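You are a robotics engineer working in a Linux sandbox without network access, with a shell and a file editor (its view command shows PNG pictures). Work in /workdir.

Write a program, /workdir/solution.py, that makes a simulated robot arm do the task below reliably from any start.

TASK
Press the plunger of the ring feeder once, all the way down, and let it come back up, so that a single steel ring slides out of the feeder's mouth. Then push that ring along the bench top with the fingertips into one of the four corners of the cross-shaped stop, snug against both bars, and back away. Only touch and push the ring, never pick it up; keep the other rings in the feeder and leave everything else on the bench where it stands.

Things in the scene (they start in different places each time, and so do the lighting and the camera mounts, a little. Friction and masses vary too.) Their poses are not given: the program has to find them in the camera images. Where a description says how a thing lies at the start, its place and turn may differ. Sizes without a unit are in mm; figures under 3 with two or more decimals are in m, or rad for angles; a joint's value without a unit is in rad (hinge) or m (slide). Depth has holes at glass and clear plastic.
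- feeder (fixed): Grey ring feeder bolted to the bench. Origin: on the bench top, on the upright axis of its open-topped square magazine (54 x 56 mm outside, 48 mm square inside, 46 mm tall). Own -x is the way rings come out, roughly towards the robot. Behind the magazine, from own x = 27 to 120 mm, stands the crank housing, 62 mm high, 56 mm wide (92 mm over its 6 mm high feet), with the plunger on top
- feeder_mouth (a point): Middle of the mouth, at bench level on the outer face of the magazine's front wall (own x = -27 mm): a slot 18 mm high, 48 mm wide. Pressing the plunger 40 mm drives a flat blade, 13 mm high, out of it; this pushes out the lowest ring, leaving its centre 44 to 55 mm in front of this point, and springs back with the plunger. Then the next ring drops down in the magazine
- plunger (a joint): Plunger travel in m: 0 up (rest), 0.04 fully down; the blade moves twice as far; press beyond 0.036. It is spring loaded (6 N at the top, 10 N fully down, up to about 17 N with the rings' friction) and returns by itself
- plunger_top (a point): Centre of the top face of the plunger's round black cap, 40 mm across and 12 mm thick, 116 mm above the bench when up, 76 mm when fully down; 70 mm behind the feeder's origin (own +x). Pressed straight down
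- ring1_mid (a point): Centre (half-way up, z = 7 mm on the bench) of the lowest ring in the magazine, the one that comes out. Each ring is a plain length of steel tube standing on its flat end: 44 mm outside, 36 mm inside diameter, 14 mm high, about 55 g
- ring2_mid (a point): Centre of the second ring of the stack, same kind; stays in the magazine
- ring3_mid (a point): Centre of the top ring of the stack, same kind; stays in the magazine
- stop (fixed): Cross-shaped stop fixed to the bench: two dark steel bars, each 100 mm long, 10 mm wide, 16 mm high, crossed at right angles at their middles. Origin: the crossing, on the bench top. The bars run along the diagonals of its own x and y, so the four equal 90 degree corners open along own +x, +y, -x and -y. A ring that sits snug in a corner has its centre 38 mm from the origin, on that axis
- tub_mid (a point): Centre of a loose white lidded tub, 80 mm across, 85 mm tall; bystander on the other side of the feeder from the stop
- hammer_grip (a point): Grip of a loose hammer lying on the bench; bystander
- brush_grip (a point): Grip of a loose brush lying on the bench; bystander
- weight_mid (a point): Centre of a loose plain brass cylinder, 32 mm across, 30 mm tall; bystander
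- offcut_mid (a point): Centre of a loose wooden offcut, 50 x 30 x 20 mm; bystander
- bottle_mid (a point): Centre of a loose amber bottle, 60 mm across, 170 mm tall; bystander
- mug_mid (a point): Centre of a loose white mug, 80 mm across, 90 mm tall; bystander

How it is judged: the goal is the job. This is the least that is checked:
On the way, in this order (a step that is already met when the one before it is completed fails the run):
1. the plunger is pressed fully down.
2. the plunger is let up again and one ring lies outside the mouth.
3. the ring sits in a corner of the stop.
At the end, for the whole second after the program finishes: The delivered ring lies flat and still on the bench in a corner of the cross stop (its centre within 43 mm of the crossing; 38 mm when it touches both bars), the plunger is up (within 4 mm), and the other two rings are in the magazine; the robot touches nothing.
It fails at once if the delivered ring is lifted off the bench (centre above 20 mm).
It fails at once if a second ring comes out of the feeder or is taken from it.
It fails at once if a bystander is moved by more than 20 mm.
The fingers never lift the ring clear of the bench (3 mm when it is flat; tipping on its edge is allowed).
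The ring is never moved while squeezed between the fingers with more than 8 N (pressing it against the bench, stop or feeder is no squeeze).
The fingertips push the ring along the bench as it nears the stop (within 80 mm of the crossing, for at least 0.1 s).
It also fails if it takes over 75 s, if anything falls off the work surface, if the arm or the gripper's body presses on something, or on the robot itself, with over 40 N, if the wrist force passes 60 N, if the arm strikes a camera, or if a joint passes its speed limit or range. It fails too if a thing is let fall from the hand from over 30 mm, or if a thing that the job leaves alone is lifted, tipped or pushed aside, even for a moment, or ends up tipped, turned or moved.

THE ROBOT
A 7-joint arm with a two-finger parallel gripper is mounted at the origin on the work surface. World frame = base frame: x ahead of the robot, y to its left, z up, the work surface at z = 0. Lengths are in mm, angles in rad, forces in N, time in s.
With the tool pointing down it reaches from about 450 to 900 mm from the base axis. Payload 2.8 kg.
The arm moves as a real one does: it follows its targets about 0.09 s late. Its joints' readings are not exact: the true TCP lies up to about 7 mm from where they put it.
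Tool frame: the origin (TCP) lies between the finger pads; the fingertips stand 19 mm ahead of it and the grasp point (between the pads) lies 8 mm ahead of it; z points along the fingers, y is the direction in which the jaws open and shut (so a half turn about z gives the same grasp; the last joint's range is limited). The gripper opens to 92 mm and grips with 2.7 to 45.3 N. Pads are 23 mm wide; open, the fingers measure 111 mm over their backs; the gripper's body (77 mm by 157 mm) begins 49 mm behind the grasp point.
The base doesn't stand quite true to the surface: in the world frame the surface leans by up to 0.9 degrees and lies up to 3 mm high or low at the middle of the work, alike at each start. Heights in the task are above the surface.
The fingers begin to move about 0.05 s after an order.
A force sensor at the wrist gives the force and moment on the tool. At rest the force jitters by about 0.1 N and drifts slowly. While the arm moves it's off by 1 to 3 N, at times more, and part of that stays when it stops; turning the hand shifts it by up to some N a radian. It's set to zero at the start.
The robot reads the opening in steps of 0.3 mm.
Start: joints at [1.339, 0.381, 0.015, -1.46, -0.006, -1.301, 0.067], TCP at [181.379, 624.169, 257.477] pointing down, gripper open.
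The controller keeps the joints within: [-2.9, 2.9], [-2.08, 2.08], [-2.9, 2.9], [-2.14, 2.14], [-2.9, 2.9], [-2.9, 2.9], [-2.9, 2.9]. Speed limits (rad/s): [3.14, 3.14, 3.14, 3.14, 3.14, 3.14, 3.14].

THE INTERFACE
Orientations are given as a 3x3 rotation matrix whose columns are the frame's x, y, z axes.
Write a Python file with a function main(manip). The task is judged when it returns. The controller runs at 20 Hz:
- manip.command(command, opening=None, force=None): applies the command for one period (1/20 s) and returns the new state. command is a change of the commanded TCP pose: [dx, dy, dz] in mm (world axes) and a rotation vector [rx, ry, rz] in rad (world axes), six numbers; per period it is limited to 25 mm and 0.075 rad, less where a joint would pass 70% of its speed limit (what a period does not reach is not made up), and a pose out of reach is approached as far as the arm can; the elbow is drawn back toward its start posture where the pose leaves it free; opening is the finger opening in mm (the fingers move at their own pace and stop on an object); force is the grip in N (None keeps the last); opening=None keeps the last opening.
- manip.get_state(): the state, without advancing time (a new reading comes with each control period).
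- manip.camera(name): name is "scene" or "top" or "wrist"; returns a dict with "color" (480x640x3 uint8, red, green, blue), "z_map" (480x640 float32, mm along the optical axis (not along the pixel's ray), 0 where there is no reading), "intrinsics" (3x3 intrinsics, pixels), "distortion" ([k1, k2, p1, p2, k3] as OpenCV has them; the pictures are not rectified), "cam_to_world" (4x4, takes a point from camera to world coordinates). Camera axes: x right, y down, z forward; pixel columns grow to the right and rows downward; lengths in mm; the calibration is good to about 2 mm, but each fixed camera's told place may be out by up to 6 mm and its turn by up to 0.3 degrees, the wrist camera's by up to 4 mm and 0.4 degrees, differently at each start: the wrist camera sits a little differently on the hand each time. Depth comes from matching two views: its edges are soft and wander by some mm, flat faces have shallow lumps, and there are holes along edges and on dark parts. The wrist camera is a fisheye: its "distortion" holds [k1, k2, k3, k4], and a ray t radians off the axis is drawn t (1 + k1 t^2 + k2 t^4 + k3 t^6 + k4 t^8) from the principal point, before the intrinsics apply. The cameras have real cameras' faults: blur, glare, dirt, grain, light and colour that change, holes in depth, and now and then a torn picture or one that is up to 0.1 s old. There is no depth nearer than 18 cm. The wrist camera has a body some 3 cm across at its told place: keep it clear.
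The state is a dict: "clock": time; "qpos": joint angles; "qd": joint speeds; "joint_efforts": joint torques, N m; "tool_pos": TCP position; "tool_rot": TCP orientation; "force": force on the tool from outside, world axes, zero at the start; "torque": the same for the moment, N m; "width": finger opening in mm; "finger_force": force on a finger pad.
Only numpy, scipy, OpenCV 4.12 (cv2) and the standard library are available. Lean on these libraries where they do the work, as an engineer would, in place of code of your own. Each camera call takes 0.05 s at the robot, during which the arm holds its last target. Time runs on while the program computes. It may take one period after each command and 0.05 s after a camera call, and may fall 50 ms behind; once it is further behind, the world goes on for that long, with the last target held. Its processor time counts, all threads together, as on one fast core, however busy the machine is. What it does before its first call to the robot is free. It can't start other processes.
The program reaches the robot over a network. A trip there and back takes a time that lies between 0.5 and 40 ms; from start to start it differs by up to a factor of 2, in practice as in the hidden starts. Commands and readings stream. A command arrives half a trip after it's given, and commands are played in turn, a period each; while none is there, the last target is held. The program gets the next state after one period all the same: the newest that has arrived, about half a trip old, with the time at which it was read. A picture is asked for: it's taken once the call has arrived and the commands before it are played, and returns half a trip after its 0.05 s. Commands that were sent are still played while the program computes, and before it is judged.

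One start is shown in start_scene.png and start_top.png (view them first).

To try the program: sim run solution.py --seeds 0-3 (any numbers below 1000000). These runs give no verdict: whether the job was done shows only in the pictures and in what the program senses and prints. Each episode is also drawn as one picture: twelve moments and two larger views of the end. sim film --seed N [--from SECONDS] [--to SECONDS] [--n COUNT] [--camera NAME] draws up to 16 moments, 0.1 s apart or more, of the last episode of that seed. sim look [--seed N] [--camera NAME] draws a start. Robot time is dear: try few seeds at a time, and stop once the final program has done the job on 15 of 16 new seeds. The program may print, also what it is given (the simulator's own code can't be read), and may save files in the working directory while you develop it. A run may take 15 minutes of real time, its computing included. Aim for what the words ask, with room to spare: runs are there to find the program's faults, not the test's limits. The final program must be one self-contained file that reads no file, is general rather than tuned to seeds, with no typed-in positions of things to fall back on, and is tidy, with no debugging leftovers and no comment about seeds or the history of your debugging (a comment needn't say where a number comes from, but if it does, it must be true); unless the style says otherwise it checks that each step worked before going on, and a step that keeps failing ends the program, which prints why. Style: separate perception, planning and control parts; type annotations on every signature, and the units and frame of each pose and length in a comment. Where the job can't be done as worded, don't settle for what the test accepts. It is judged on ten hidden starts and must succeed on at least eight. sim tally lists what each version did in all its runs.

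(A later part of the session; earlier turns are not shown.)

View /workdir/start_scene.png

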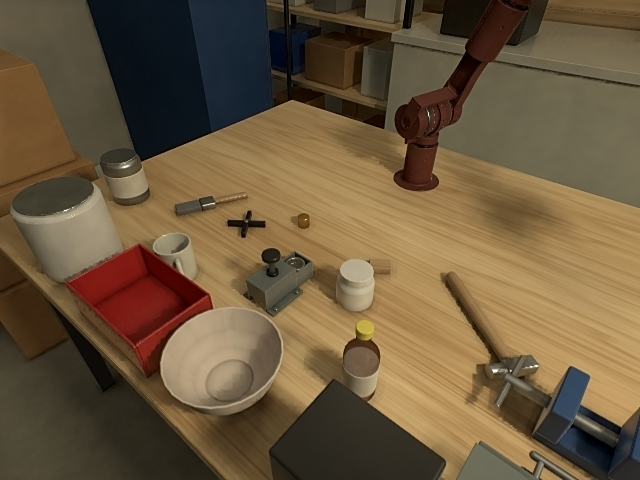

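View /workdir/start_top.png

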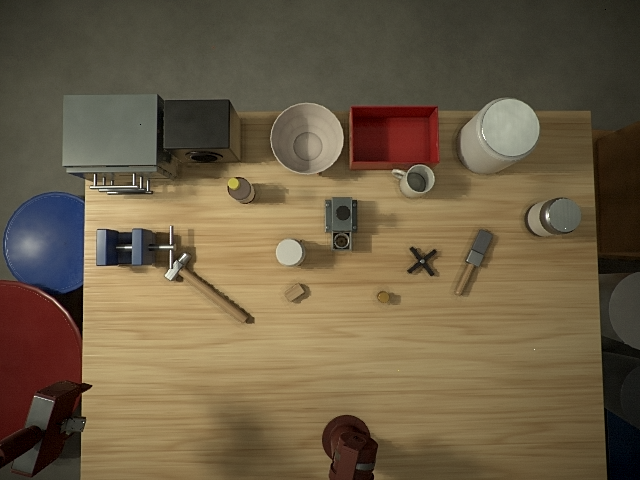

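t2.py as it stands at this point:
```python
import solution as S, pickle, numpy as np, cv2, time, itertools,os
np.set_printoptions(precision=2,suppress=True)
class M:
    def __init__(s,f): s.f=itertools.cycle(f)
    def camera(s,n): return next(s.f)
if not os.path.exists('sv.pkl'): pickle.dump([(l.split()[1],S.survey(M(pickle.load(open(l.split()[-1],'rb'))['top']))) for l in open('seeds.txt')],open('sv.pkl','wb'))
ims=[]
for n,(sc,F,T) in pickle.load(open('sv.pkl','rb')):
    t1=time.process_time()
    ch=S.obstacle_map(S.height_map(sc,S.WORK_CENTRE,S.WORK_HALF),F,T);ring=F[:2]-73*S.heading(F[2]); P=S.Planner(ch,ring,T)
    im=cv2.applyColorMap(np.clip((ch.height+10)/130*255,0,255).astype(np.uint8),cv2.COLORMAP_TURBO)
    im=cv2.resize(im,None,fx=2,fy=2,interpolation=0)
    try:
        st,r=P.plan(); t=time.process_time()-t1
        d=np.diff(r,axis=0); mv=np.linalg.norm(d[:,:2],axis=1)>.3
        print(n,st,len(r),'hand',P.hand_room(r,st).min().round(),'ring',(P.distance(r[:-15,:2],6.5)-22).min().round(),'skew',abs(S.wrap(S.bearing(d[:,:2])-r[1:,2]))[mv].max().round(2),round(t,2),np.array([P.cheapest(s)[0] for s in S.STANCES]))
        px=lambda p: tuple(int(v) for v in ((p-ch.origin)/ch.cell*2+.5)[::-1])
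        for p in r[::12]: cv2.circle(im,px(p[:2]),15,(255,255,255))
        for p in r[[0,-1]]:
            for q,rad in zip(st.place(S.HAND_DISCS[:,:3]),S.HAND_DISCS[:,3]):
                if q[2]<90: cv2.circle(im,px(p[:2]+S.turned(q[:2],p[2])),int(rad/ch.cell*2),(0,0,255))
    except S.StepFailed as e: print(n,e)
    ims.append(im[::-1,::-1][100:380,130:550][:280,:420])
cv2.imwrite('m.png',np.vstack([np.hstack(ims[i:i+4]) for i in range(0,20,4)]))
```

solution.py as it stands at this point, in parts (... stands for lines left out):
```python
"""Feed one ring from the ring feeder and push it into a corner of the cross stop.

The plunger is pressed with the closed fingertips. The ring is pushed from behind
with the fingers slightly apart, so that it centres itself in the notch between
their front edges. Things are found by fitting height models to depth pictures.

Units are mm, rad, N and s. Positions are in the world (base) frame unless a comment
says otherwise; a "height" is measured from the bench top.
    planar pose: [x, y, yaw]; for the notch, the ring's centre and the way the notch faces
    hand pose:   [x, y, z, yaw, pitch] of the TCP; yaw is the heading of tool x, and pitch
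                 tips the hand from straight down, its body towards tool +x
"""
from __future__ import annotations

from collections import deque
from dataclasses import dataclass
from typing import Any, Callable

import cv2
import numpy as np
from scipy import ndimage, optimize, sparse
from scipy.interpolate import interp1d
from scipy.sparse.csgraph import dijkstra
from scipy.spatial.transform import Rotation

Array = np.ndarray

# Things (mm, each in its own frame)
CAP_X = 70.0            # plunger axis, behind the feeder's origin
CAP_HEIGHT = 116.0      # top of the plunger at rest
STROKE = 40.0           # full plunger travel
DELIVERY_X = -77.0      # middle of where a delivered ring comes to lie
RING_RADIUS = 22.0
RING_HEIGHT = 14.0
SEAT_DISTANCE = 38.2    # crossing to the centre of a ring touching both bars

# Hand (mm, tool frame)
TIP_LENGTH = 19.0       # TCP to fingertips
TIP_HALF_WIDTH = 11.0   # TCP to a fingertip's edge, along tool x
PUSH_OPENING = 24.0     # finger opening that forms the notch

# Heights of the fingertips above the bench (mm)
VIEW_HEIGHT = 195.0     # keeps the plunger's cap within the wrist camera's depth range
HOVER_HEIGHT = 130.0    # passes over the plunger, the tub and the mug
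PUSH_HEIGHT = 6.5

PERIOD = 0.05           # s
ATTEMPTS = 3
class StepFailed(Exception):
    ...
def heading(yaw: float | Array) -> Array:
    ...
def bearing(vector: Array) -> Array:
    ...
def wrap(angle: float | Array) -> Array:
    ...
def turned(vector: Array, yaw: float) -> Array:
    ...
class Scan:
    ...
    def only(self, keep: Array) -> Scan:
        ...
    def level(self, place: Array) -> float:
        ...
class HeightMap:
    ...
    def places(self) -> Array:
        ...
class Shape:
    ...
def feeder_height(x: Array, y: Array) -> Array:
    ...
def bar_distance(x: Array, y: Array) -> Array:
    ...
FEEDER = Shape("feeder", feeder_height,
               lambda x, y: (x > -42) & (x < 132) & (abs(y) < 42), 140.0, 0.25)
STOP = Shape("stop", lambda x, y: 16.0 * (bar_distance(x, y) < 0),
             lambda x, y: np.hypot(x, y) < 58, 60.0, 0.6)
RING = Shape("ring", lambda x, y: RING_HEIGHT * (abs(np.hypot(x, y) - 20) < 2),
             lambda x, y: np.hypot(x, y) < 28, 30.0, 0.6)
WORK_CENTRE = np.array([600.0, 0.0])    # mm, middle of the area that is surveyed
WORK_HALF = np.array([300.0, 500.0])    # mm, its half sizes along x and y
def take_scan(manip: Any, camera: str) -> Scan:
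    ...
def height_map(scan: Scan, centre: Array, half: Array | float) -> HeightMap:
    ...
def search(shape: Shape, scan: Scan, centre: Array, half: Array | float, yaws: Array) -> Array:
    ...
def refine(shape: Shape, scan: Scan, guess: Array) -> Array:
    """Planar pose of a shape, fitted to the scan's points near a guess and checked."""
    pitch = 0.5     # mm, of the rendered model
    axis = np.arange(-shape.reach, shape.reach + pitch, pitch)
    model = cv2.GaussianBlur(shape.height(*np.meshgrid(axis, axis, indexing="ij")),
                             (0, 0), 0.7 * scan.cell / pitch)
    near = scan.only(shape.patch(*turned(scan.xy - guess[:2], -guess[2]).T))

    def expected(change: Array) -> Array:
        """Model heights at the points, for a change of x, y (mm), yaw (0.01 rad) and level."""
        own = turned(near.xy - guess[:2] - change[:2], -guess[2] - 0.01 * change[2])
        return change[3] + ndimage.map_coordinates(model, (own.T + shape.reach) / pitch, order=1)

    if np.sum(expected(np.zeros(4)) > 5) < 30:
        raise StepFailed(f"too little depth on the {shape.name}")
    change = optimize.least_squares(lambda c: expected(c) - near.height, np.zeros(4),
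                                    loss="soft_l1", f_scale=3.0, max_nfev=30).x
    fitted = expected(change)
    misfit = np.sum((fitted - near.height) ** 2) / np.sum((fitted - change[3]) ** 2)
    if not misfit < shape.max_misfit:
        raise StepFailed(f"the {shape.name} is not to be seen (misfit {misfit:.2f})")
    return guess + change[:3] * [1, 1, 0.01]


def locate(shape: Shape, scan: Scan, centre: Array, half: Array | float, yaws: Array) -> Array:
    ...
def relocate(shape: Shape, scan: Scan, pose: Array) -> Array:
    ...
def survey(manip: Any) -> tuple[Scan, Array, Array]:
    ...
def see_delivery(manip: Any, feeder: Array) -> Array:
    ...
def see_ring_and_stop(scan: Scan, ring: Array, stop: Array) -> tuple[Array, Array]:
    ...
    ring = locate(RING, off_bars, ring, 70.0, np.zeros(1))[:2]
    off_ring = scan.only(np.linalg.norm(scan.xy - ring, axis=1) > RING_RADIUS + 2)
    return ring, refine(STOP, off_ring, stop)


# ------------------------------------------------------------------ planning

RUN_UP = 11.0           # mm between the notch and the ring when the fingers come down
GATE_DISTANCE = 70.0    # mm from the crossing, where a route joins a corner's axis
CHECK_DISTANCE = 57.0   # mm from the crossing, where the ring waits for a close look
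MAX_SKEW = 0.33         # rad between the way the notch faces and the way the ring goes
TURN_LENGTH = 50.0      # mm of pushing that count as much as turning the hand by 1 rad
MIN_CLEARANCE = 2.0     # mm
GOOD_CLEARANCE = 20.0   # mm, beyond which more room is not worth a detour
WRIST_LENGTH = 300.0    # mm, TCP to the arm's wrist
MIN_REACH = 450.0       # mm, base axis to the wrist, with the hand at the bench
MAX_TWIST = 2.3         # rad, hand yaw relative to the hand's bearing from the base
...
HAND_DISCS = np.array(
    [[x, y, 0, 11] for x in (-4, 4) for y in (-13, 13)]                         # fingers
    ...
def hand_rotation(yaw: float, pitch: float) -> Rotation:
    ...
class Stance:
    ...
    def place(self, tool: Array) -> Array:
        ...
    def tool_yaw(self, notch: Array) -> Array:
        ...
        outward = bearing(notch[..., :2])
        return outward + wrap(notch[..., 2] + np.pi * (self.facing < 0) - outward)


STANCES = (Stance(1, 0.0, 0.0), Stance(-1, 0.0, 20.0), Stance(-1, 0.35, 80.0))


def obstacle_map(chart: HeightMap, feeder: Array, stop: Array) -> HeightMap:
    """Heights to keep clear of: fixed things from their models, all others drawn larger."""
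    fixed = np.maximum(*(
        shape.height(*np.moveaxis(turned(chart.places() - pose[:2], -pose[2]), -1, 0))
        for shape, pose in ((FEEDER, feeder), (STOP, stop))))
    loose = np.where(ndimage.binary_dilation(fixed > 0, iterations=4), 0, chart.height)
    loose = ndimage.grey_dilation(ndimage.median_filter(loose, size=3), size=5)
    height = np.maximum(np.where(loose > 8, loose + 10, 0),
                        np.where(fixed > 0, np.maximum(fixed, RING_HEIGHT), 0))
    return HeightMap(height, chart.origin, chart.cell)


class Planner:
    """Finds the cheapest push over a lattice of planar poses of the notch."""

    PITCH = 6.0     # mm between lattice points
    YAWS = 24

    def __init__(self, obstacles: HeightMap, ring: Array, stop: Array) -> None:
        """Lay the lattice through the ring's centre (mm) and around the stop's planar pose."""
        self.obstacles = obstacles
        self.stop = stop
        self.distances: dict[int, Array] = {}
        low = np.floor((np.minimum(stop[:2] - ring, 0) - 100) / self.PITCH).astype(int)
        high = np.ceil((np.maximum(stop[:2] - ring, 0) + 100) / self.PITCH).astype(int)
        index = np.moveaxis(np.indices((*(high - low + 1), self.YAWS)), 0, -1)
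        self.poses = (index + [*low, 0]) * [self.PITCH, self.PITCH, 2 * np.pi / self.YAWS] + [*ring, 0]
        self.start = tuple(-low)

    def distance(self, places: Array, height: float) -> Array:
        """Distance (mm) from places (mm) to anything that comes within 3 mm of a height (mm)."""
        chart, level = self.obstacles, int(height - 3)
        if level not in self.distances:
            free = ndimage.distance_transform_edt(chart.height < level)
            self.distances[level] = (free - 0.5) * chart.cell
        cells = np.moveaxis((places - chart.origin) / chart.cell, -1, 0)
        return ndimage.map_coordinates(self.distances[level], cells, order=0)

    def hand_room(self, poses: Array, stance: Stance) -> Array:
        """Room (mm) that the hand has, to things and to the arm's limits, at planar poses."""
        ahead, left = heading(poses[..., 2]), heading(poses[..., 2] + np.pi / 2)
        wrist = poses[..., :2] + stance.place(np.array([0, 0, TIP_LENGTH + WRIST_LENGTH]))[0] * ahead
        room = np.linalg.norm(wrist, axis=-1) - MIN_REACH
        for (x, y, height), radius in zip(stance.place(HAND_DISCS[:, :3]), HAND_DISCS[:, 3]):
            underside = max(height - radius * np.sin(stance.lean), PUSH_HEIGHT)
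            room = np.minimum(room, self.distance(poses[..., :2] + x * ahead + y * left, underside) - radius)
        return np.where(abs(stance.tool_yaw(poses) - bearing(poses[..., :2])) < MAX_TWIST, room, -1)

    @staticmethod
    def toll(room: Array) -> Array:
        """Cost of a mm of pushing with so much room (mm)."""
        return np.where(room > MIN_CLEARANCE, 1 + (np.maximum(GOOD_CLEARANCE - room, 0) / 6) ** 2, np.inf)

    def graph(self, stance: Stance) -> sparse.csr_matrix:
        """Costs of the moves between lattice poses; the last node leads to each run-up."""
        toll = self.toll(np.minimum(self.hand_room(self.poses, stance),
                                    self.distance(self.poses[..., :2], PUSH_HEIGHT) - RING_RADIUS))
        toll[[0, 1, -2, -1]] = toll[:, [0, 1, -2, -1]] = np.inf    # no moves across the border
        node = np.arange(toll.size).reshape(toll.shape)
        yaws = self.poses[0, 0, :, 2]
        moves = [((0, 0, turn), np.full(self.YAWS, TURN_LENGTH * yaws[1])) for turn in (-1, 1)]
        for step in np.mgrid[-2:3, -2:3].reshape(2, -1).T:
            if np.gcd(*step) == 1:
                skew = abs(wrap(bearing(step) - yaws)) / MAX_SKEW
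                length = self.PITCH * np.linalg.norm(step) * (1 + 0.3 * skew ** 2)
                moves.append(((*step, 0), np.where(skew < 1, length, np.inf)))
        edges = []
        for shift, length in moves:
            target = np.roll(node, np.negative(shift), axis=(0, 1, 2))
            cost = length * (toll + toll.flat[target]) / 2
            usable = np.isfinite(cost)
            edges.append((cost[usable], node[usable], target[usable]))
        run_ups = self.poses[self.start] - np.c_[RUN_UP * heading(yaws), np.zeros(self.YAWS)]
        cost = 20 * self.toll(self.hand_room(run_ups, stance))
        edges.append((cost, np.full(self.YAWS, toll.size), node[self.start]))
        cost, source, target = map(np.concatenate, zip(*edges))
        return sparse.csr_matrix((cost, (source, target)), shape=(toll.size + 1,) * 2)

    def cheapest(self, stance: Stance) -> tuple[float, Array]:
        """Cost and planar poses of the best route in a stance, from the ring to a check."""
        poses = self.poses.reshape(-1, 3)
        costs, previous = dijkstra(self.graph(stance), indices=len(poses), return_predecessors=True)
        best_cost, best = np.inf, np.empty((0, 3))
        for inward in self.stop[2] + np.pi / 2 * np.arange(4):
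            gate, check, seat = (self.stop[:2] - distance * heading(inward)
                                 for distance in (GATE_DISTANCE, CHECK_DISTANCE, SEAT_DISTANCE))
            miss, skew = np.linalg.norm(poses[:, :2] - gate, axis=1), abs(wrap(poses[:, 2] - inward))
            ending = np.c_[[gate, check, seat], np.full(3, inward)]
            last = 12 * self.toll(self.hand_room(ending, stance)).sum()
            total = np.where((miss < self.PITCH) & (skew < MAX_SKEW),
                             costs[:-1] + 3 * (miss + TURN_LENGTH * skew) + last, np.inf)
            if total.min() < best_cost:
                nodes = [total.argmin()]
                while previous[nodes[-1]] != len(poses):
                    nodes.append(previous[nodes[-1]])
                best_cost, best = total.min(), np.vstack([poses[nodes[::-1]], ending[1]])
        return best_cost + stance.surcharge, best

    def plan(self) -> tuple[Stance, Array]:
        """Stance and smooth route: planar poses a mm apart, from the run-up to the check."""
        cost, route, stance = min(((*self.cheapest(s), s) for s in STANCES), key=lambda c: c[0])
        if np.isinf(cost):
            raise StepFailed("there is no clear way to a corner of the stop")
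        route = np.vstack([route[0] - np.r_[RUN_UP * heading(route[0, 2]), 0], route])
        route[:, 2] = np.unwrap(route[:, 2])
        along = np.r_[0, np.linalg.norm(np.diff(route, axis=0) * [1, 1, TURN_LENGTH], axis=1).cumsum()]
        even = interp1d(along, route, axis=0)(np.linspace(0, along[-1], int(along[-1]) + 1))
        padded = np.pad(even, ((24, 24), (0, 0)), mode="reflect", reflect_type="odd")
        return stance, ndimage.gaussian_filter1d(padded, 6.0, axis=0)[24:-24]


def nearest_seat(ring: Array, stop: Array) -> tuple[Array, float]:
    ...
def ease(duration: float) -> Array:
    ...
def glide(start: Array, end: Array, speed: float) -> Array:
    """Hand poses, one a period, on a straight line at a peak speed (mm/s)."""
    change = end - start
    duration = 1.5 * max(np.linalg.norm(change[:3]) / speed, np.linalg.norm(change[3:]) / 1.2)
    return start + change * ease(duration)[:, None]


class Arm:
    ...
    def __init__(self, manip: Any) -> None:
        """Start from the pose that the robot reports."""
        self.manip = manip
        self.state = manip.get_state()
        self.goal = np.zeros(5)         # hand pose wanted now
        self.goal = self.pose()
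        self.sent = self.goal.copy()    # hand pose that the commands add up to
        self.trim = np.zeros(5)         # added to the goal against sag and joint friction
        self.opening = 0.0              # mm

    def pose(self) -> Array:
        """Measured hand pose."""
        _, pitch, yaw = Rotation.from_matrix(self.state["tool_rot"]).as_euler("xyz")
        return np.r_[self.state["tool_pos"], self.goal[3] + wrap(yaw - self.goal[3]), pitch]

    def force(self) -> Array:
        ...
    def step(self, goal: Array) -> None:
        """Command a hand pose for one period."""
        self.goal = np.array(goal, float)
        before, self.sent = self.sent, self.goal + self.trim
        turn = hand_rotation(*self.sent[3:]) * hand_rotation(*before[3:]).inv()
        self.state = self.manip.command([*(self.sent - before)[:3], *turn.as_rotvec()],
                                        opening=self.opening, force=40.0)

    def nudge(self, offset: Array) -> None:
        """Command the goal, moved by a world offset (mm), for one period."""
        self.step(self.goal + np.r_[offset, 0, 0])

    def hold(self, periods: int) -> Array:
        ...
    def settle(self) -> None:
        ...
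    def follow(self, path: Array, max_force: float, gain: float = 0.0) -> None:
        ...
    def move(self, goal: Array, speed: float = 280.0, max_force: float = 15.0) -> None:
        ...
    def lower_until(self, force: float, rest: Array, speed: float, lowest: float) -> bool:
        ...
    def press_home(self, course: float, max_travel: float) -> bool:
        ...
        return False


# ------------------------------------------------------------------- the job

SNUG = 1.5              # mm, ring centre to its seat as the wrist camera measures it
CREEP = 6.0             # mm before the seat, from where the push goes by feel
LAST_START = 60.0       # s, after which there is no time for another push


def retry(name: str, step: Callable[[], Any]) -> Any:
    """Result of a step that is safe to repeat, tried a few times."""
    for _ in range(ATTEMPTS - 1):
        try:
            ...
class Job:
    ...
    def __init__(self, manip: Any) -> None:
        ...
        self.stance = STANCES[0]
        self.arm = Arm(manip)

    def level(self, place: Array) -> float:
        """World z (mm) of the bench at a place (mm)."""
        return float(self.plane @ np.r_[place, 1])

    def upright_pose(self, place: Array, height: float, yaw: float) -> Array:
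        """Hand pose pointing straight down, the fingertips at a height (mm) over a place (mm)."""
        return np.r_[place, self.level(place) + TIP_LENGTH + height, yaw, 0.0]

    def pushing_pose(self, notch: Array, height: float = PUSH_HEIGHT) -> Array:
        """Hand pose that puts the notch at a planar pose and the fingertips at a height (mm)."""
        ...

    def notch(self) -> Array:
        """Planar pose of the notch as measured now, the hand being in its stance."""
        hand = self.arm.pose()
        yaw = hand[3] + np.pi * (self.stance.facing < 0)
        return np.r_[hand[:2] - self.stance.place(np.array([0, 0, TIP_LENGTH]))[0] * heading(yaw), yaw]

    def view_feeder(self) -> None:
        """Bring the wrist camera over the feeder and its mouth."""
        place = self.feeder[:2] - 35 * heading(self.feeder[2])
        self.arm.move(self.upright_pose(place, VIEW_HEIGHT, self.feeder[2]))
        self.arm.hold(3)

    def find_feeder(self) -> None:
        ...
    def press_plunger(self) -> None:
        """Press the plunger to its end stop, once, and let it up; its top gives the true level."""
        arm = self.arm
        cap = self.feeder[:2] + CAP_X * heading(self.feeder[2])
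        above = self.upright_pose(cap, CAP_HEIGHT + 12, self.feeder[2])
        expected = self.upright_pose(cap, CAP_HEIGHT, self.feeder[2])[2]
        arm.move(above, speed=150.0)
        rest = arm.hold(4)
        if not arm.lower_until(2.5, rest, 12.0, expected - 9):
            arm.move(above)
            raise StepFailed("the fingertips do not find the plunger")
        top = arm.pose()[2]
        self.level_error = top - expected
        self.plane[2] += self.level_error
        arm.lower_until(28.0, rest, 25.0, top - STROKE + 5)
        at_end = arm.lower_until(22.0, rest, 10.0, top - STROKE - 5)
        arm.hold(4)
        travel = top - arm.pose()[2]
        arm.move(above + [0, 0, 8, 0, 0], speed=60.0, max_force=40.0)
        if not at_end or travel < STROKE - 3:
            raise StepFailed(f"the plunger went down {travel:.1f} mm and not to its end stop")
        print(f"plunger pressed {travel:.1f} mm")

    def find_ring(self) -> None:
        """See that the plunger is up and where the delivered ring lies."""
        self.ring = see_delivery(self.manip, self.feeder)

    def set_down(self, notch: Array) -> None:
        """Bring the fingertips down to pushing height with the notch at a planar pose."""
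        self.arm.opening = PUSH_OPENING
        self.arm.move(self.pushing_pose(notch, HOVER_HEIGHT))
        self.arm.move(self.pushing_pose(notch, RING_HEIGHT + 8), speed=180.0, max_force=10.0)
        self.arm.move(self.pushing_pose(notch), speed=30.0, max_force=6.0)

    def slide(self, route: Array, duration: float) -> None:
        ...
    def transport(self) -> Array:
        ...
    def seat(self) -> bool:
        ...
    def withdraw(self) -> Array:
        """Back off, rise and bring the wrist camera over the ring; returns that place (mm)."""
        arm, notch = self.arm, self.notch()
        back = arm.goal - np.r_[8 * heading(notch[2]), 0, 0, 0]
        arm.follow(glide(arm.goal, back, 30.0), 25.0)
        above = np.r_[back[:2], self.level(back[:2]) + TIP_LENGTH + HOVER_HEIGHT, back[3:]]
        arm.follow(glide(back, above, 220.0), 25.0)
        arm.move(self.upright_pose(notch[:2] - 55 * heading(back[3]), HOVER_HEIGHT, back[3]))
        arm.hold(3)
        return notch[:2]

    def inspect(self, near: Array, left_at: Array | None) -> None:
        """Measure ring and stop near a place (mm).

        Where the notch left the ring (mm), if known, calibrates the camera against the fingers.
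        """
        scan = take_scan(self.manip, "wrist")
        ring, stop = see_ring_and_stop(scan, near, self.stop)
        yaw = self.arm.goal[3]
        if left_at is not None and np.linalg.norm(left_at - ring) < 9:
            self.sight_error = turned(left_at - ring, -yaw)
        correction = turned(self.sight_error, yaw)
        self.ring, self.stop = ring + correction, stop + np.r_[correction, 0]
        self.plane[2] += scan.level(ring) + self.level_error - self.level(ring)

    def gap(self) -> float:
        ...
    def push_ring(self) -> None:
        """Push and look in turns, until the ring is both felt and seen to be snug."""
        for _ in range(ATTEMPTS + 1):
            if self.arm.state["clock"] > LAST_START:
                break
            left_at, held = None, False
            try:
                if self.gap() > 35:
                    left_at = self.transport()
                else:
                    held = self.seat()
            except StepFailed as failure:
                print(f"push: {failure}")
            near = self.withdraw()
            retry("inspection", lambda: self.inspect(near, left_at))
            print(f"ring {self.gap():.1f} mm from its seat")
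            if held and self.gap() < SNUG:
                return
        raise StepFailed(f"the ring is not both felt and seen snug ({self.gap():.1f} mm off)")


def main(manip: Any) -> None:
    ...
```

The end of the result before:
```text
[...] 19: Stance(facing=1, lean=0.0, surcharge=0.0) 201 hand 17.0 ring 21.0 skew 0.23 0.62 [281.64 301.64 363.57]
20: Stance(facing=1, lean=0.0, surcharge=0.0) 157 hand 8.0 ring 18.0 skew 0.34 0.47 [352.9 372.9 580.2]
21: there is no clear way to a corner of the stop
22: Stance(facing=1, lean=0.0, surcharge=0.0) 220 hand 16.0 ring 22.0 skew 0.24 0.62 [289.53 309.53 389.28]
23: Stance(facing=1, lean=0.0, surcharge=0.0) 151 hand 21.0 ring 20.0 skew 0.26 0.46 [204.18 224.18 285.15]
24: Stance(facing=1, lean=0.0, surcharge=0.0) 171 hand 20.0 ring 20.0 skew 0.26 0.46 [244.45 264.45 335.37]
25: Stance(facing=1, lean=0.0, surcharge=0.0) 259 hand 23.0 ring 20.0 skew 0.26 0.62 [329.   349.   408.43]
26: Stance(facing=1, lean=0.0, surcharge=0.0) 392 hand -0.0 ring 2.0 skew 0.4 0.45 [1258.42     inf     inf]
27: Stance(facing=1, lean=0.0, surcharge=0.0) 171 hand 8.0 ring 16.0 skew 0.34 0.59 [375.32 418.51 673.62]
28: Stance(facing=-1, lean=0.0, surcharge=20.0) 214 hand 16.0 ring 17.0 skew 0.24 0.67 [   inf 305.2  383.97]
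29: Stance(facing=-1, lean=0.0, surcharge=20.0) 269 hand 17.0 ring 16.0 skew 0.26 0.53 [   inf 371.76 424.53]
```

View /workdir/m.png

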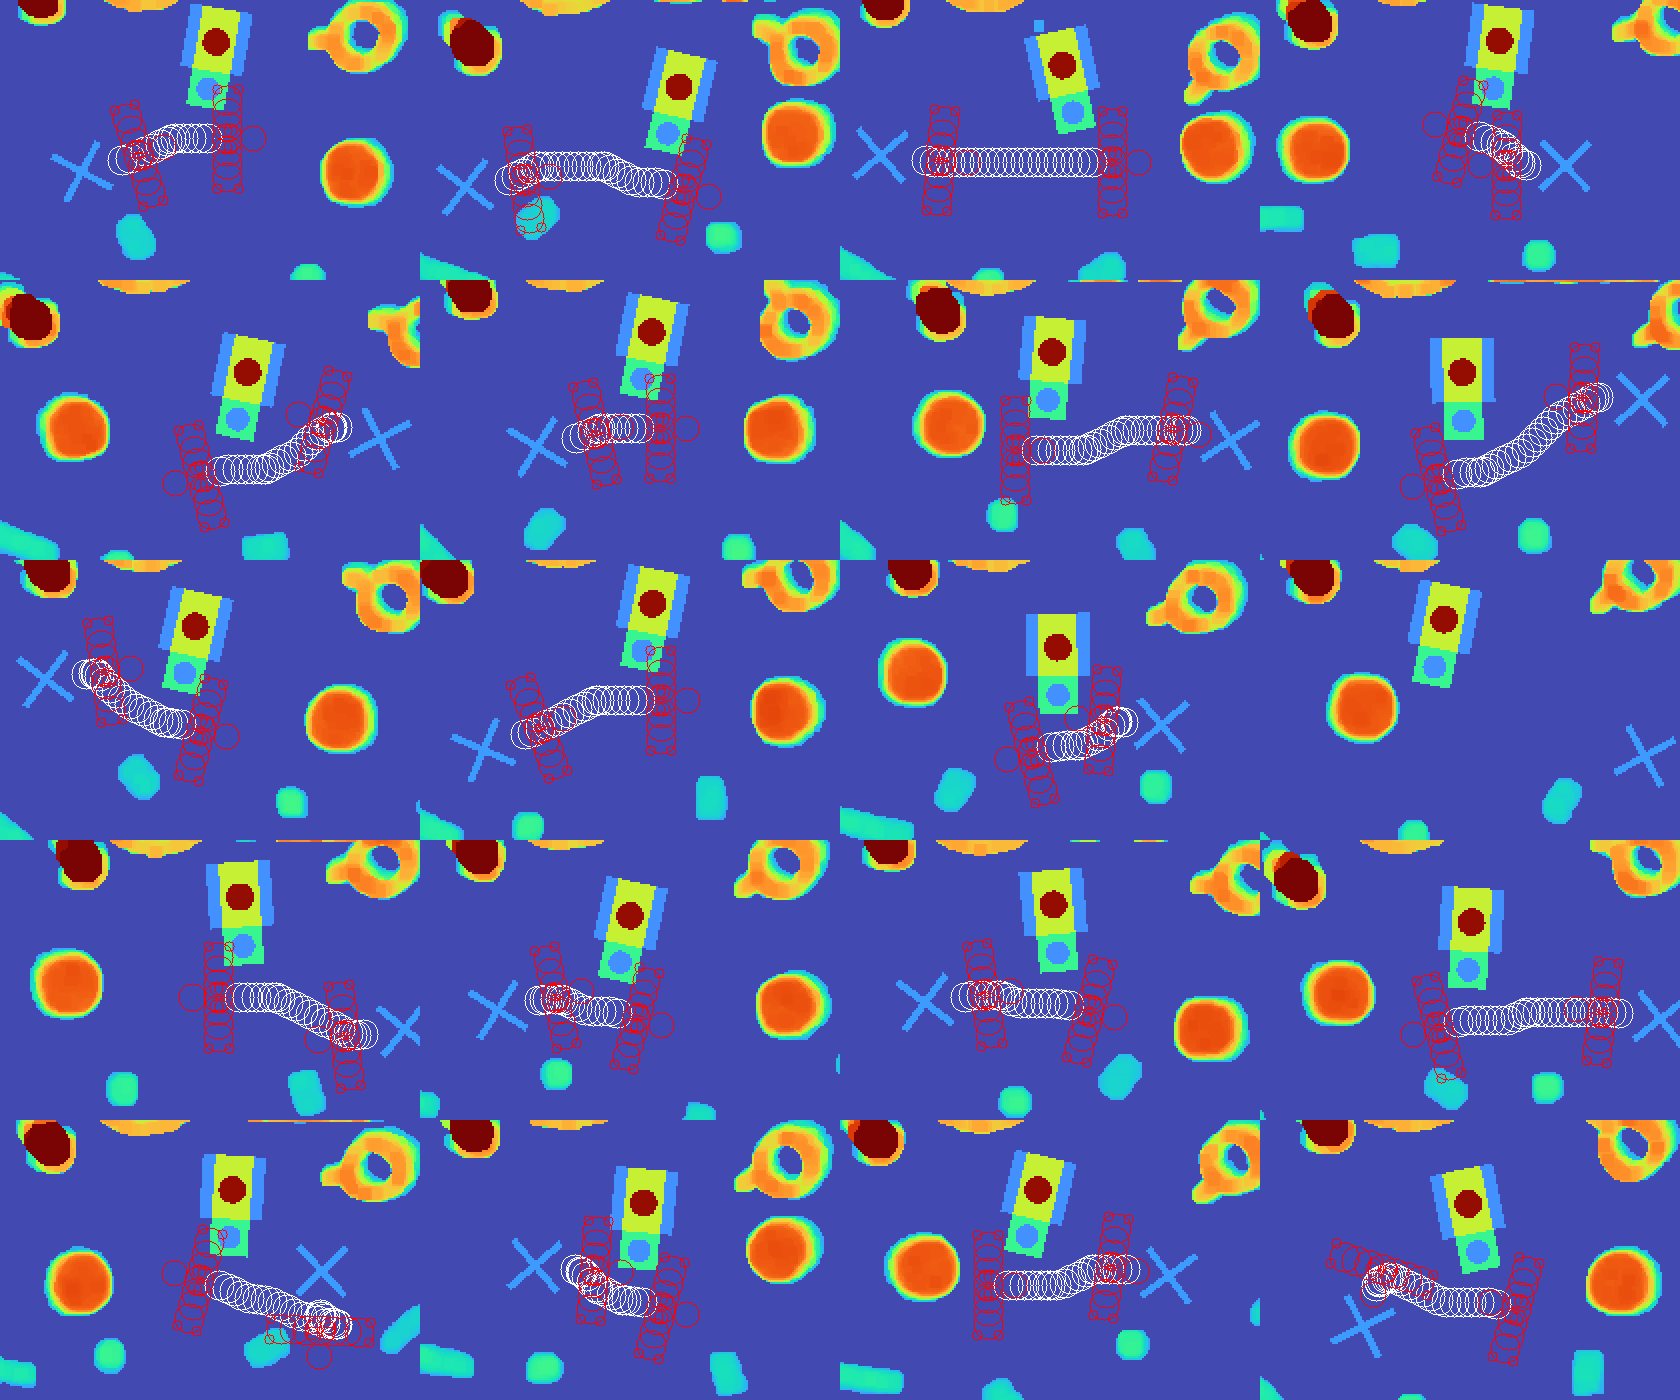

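```bash
cd /workdir; python3 - <<'E'
s=open('solution.py').read()
def rep(a,b,n=1):
    global s
    assert s.count(a)>=1,a
    s=s.replace(a,b)
def cut(a,b,new):
    global s
    i=s.index(a); j=s.index(b,i); s=s[:i]+new+s[j:]
cut('The plunger is pressed with','"""\nfrom __future__','''The plunger is pressed with the closed fingertips. The ring is pushed from behind with
the fingers slightly apart, so that it centres itself in the notch between their front
edges. Where the hand has no room behind the ring, the fingertips push on its inner wall
instead. Things are found by fitting height models to depth pictures.

Units are mm, rad, N and s. Positions are in the world (base) frame unless a comment says
otherwise; a "height" is measured from the bench top. The hand always points down.
    planar pose: [x, y, yaw] of a thing
    push pose:   [x, y, yaw], the centre of a ring at the fingertips and the way they face
    hand pose:   [x, y, z, yaw] of the TCP, yaw being the heading of tool x
''')
rep("from scipy.spatial.transform import Rotation\n","")
cut("# Hand (mm, tool frame)","# Heights of the","TIP_LENGTH = 19.0       # mm, TCP to fingertips along tool z\n\n")
cut("RUN_UP = 11.0","def obstacle_map",'''GATE_DISTANCE = 66.0    # mm from the crossing, where a route joins a corner's axis
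CHECK_DISTANCE = 56.0   # mm from the crossing, where the ring waits for a close look
MAX_SKEW = 0.33         # rad between the way the fingers face and the way the ring goes
TURN_LENGTH = 50.0      # mm of pushing that count as much as turning the hand by 1 rad
MIN_CLEARANCE = 3.0     # mm
GOOD_CLEARANCE = 20.0   # mm, beyond which more room is not worth a detour
MIN_REACH = 450.0       # mm, base axis to TCP
MAX_TWIST = 2.4         # rad, hand yaw relative to the hand's bearing from the base

# The hand as discs (mm): tool x, tool y, height of the underside above the tips, radius.
HAND_DISCS = (
    [(x, y, 0, 11) for x in (-4, 4) for y in (-13, 13)]         # fingers
    + [(0, y, 60, 22) for y in range(-57, 58, 19)]              # body
    + [(x, y, 60, 8) for x in (-15, 15) for y in (-73, 73)]     # its corners
    + [(-38, 0, 60, 20), (71, 19, 120, 25)])                    # bracket, wrist camera


@dataclass(frozen=True)
class Stance:
    """How the fingertips meet the ring."""
    facing: int         # +1 to push along tool +x, -1 along tool -x
    opening: float      # mm
    lead: float         # mm that the TCP is ahead of the ring's centre while pushing
    run_up: float       # mm further back that the fingers come down and go up
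    surcharge: float    # mm of route length that the planner adds for using it

    def tcp(self, push: Array) -> Array:
        """Place (mm) of the TCP for push pose(s)."""
        return push[..., :2] + self.lead * heading(push[..., 2])

    def tool_yaw(self, push: Array) -> Array:
        """Hand yaw (rad), within half a turn of the ring's bearing, for push pose(s)."""
        outward = bearing(push[..., :2])
        return outward + wrap(push[..., 2] + np.pi * (self.facing < 0) - outward)

    def push_pose(self, hand: Array) -> Array:
        """Push pose for a hand pose."""
        yaw = hand[3] + np.pi * (self.facing < 0)
        return np.r_[hand[:2] - self.lead * heading(yaw), yaw]


STANCES = (Stance(1, 24.0, -29.0, 11.0, 0.0), Stance(-1, 24.0, -29.0, 11.0, 20.0),  # behind
           Stance(1, 2.0, 5.5, 5.5, 400.0), Stance(-1, 2.0, 5.5, 5.5, 400.0))       # in the bore


''')
rep("over a lattice of planar poses of the notch","over a lattice of push poses")
cut("    def hand_room","    @staticmethod",'''    def hand_room(self, poses: Array, stance: Stance) -> Array:
        """Room (mm) that the hand has, to things and to the arm's limits, at push poses."""
        tcp, yaw = stance.tcp(poses), stance.tool_yaw(poses)
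        tool_x, tool_y = heading(yaw), heading(yaw - np.pi / 2)
        room = np.linalg.norm(tcp, axis=-1) - MIN_REACH
        for x, y, underside, radius in HAND_DISCS:
            if underside > 0 or stance.lead < 0:    # fingers in the bore need no room of their own
                centre = tcp + x * tool_x + y * tool_y
                room = np.minimum(room, self.distance(centre, PUSH_HEIGHT + underside) - radius)
        return np.where(abs(yaw - bearing(tcp)) < MAX_TWIST, room, -1)

''')
rep("np.c_[RUN_UP * heading(yaws)","np.c_[stance.run_up * heading(yaws)")
rep("np.r_[RUN_UP * heading(route[0, 2]), 0]","np.r_[stance.run_up * heading(route[0, 2]), 0]")
rep("Cost and planar poses of the best","Cost and push poses of the best")
rep("route: planar poses a mm apart","route: push poses a mm apart")
rep("np.linalg.norm(change[3:]) / 1.2","abs(change[3]) / 1.2")
rep("np.zeros(5)","np.zeros(4)")
cut("        _, pitch, yaw =","    def force",'''        yaw = bearing(np.asarray(self.state["tool_rot"])[:2, 0])
        return np.r_[self.state["tool_pos"], self.goal[3] + wrap(yaw - self.goal[3])]

''')
cut("        before, self.sent =","    def nudge",'''        change = self.goal + self.trim - self.sent
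        self.sent = self.sent + change
        self.state = self.manip.command([*change[:3], 0.0, 0.0, change[3]],
                                        opening=self.opening, force=GRIP)

''')
rep("np.r_[offset, 0, 0]","np.r_[offset, 0]")
rep("def ease(","GRIP = 20.0             # N, with which the fingers keep their opening\n\n\ndef ease(")
cut("    def upright_pose","    def view_feeder",'''    def hand_pose(self, place: Array, height: float, yaw: float) -> Array:
        """Hand pose with the fingertips at a height (mm) over a place (mm), at a yaw (rad)."""
        return np.r_[place, self.level(place) + TIP_LENGTH + height, yaw]

    def pushing_pose(self, push: Array, height: float = PUSH_HEIGHT) -> Array:
        """Hand pose for a push pose, with the fingertips at a height (mm)."""
        return self.hand_pose(self.stance.tcp(push), height, float(self.stance.tool_yaw(push)))

''')
rep("upright_pose","hand_pose")
rep("above + [0, 0, 8, 0, 0]","above + [0, 0, 8, 0]")
cut("    def set_down","    def inspect",'''    def set_down(self, push: Array) -> None:
        """Bring the fingertips down to pushing height at a push pose."""
        self.arm.opening = self.stance.opening
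        self.arm.move(self.pushing_pose(push, HOVER_HEIGHT))
        self.arm.move(self.pushing_pose(push, RING_HEIGHT + 6), speed=180.0, max_force=10.0)
        self.arm.move(self.pushing_pose(push), speed=25.0, max_force=5.0)

    def slide(self, route: Array, duration: float) -> None:
        """Go through evenly spaced push poses in a duration (s)."""
        pushes = interp1d(np.linspace(0, 1, len(route)), route, axis=0)(ease(duration))
        self.arm.follow(np.array([self.pushing_pose(push) for push in pushes]), 8.0, gain=0.1)

    def plan(self) -> Array:
        """Choose a stance; returns the route as push poses."""
        obstacles = obstacle_map(self.chart, self.feeder, self.stop)
        self.stance, route = Planner(obstacles, self.ring, self.stop).plan()
        return route

    def transport(self, route: Array) -> Array:
        """Push the ring along a route of push poses; returns where it was left (mm)."""
        self.set_down(route[0])
        self.slide(route, len(route) / 36.0)
        self.arm.settle()
        return self.stance.push_pose(self.arm.pose())[:2]

    def seat(self) -> bool:
        """Push the ring from before its corner into it; True if the stop was felt to hold it."""
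        seat, inward = nearest_seat(self.ring, self.stop)
        start = self.ring - self.stance.run_up * heading(inward)
        end = seat - CREEP * heading(inward)
        self.set_down(np.r_[start, inward])
        if self.gap() > CREEP:
            self.slide(np.c_[[start, end], [inward, inward]], 1.5)
        return self.arm.press_home(inward, CREEP + self.stance.run_up)

    def withdraw(self) -> None:
        """Back off from the ring, rise, and bring the wrist camera over it."""
        arm, push = self.arm, self.stance.push_pose(self.arm.pose())
        back = arm.pose() - np.r_[self.stance.run_up * heading(push[2]), 0, 0]
        arm.follow(glide(arm.goal, back, 30.0), 25.0)
        arm.follow(glide(back, self.hand_pose(back[:2], HOVER_HEIGHT, back[3]), 220.0), 25.0)
        arm.move(self.hand_pose(push[:2] - 55 * heading(back[3]), HOVER_HEIGHT, back[3]))
        arm.hold(3)

''')
cut("    def inspect","        yaw = self.arm.goal[3]",'''    def inspect(self, left_at: Array | None) -> None:
        """Measure the ring and the stop below the wrist camera.

        Where the fingers left the ring (mm), if known, calibrates the camera against them.
        """
        scan = take_scan(self.manip, "wrist")
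        below = self.arm.goal[:2] + 55 * heading(self.arm.goal[3])
        ring, stop = see_ring_and_stop(scan, below, self.stop)
''')
cut("            left_at, held = None","            print(f\"ring {",'''            route = self.plan() if self.gap() > 30 else None
            left_at, held = None, False
            try:
                if route is None:
                    held = self.seat()
                else:
                    left_at = self.transport(route)
            except StepFailed as failure:
                print(f"push: {failure}")
            self.withdraw()
            retry("inspection", lambda: self.inspect(left_at))
''')
rep(" - 55 * heading(back[3])"," - LOOK_AHEAD * heading(back[3])"); rep("+ 55 * heading(self.arm","+ LOOK_AHEAD * heading(self.arm")
rep("LAST_START =","LOOK_AHEAD = 55.0       # mm along tool x, TCP to a spot that the wrist camera sees well\nLAST_START =")
open('solution.py','w').write(s)
s=open('t2.py').read()
cut("            for q,rad in zip","    except",'''            y=st.tool_yaw(p)
            for a,b,z,rad in S.HAND_DISCS:
                if z<90: cv2.circle(im,px(st.tcp(p)+S.turned(np.array([a,-b]),y)),int(rad/ch.cell*2),(0,0,255))
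''')
open('t2.py','w').write(s)
import pickle,glob,numpy as np
st,fr=pickle.load(open(glob.glob('data/e1*')[0],'rb'))
for n,s,c in fr[3:8]: print(s['tool_rot'].T@(c['cam_to_world'][:3,3]-s['tool_pos']))
E
python3 t2.py
```

View /workdir/m.png

```text
[  71.06046734   18.32866663 -124.68836601]
[  71.17900752   17.96638058 -124.72301243]
[  70.88586722   18.82002032 -124.65784608]
[  70.88880132   18.80505209 -124.5397698 ]
[  70.63552485   18.58618421 -124.75240936]
10: Stance(facing=1, opening=24.0, lead=-29.0, run_up=11.0, surcharge=0.0) 151 hand 17.0 ring 22.0 skew 0.23 0.65 [217.4  237.4  596.86 596.86]
11: Stance(facing=1, opening=24.0, lead=-29.0, run_up=11.0, surcharge=0.0) 276 hand 7.0 ring 17.0 skew 0.49 0.55 [507.71 527.71 756.9  756.9 ]
12: Stance(facing=1, opening=24.0, lead=-29.0, run_up=11.0, surcharge=0.0) 251 hand 16.0 ring 17.0 skew 0.36 0.59 [327.48 347.48 716.13 716.13]
13: Stance(facing=1, opening=24.0, lead=-29.0, run_up=11.0, surcharge=0.0) 123 hand 17.0 ring 16.0 skew 0.35 0.46 [186.71 206.71 566.56 566.56]
14: Stance(facing=1, opening=24.0, lead=-29.0, run_up=11.0, surcharge=0.0) 249 hand 19.0 ring 17.0 skew 0.3 0.56 [320.81 340.81 718.35 718.73]
15: Stance(facing=1, opening=24.0, lead=-29.0, run_up=11.0, surcharge=0.0) 112 hand 17.0 ring 20.0 skew 0.23 0.42 [172.4  192.4  553.39 553.39]
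16: Stance(facing=-1, opening=24.0, lead=-29.0, run_up=11.0, surcharge=20.0) 274 hand 20.0 ring 18.0 skew 0.31 0.52 [438.73 355.45 728.23 728.23]
17: Stance(facing=1, opening=24.0, lead=-29.0, run_up=11.0, surcharge=0.0) 284 hand 18.0 ring 17.0 skew 0.31 0.76 [358.7  378.7  810.13    inf]
18: Stance(facing=1, opening=24.0, lead=-29.0, run_up=11.0, surcharge=0.0) 207 hand 19.0 ring 20.0 skew 0.35 0.65 [276.21 296.21 669.13 669.13]
19: Stance(facing=1, opening=24.0, lead=-29.0, run_up=11.0, surcharge=0.0) 203 hand 17.0 ring 20.0 skew 0.23 0.7 [281.27 301.27 666.7  666.7 ]
20: Stance(facing=1, opening=24.0, lead=-29.0, run_up=11.0, surcharge=0.0) 158 hand 14.0 ring 14.0 skew 0.34 0.81 [274.43 294.43 615.8  615.8 ]
21: Stance(facing=-1, opening=2.0, lead=5.5, run_up=5.5, surcharge=400.0) 292 hand 20.0 ring 9.0 skew 0.23 1.18 [   inf    inf    inf 754.78]
22: Stance(facing=1, opening=24.0, lead=-29.0, run_up=11.0, surcharge=0.0) 221 hand 16.0 ring 19.0 skew 0.24 0.81 [299.7  319.7  679.67 679.67]
23: Stance(facing=1, opening=24.0, lead=-29.0, run_up=11.0, surcharge=0.0) 152 hand 21.0 ring 20.0 skew 0.26 0.63 [213.87 233.87 607.54 607.54]
24: Stance(facing=1, opening=24.0, lead=-29.0, run_up=11.0, surcharge=0.0) 173 hand 21.0 ring 20.0 skew 0.26 0.43 [247.89 267.89 642.43 642.43]
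25: Stance(facing=1, opening=24.0, lead=-29.0, run_up=11.0, surcharge=0.0) 271 hand 20.0 ring 18.0 skew 0.26 0.6 [336.19 356.19 730.35 730.35]
26: Stance(facing=1, opening=2.0, lead=5.5, run_up=5.5, surcharge=400.0) 138 hand 31.0 ring 17.0 skew 0.35 0.47 [   inf    inf 600.45 600.45]
27: Stance(facing=1, opening=24.0, lead=-29.0, run_up=11.0, surcharge=0.0) 175 hand 14.0 ring 14.0 skew 0.47 0.46 [318.06 370.61 625.09 625.09]
28: Stance(facing=-1, opening=24.0, lead=-29.0, run_up=11.0, surcharge=20.0) 215 hand 18.0 ring 17.0 skew 0.26 0.59 [   inf 314.11 684.52 684.52]
29: Stance(facing=-1, opening=24.0, lead=-29.0, run_up=11.0, surcharge=20.0) 270 hand 17.0 ring 16.0 skew 0.26 0.46 [734.41 376.8  861.75 750.32]
```

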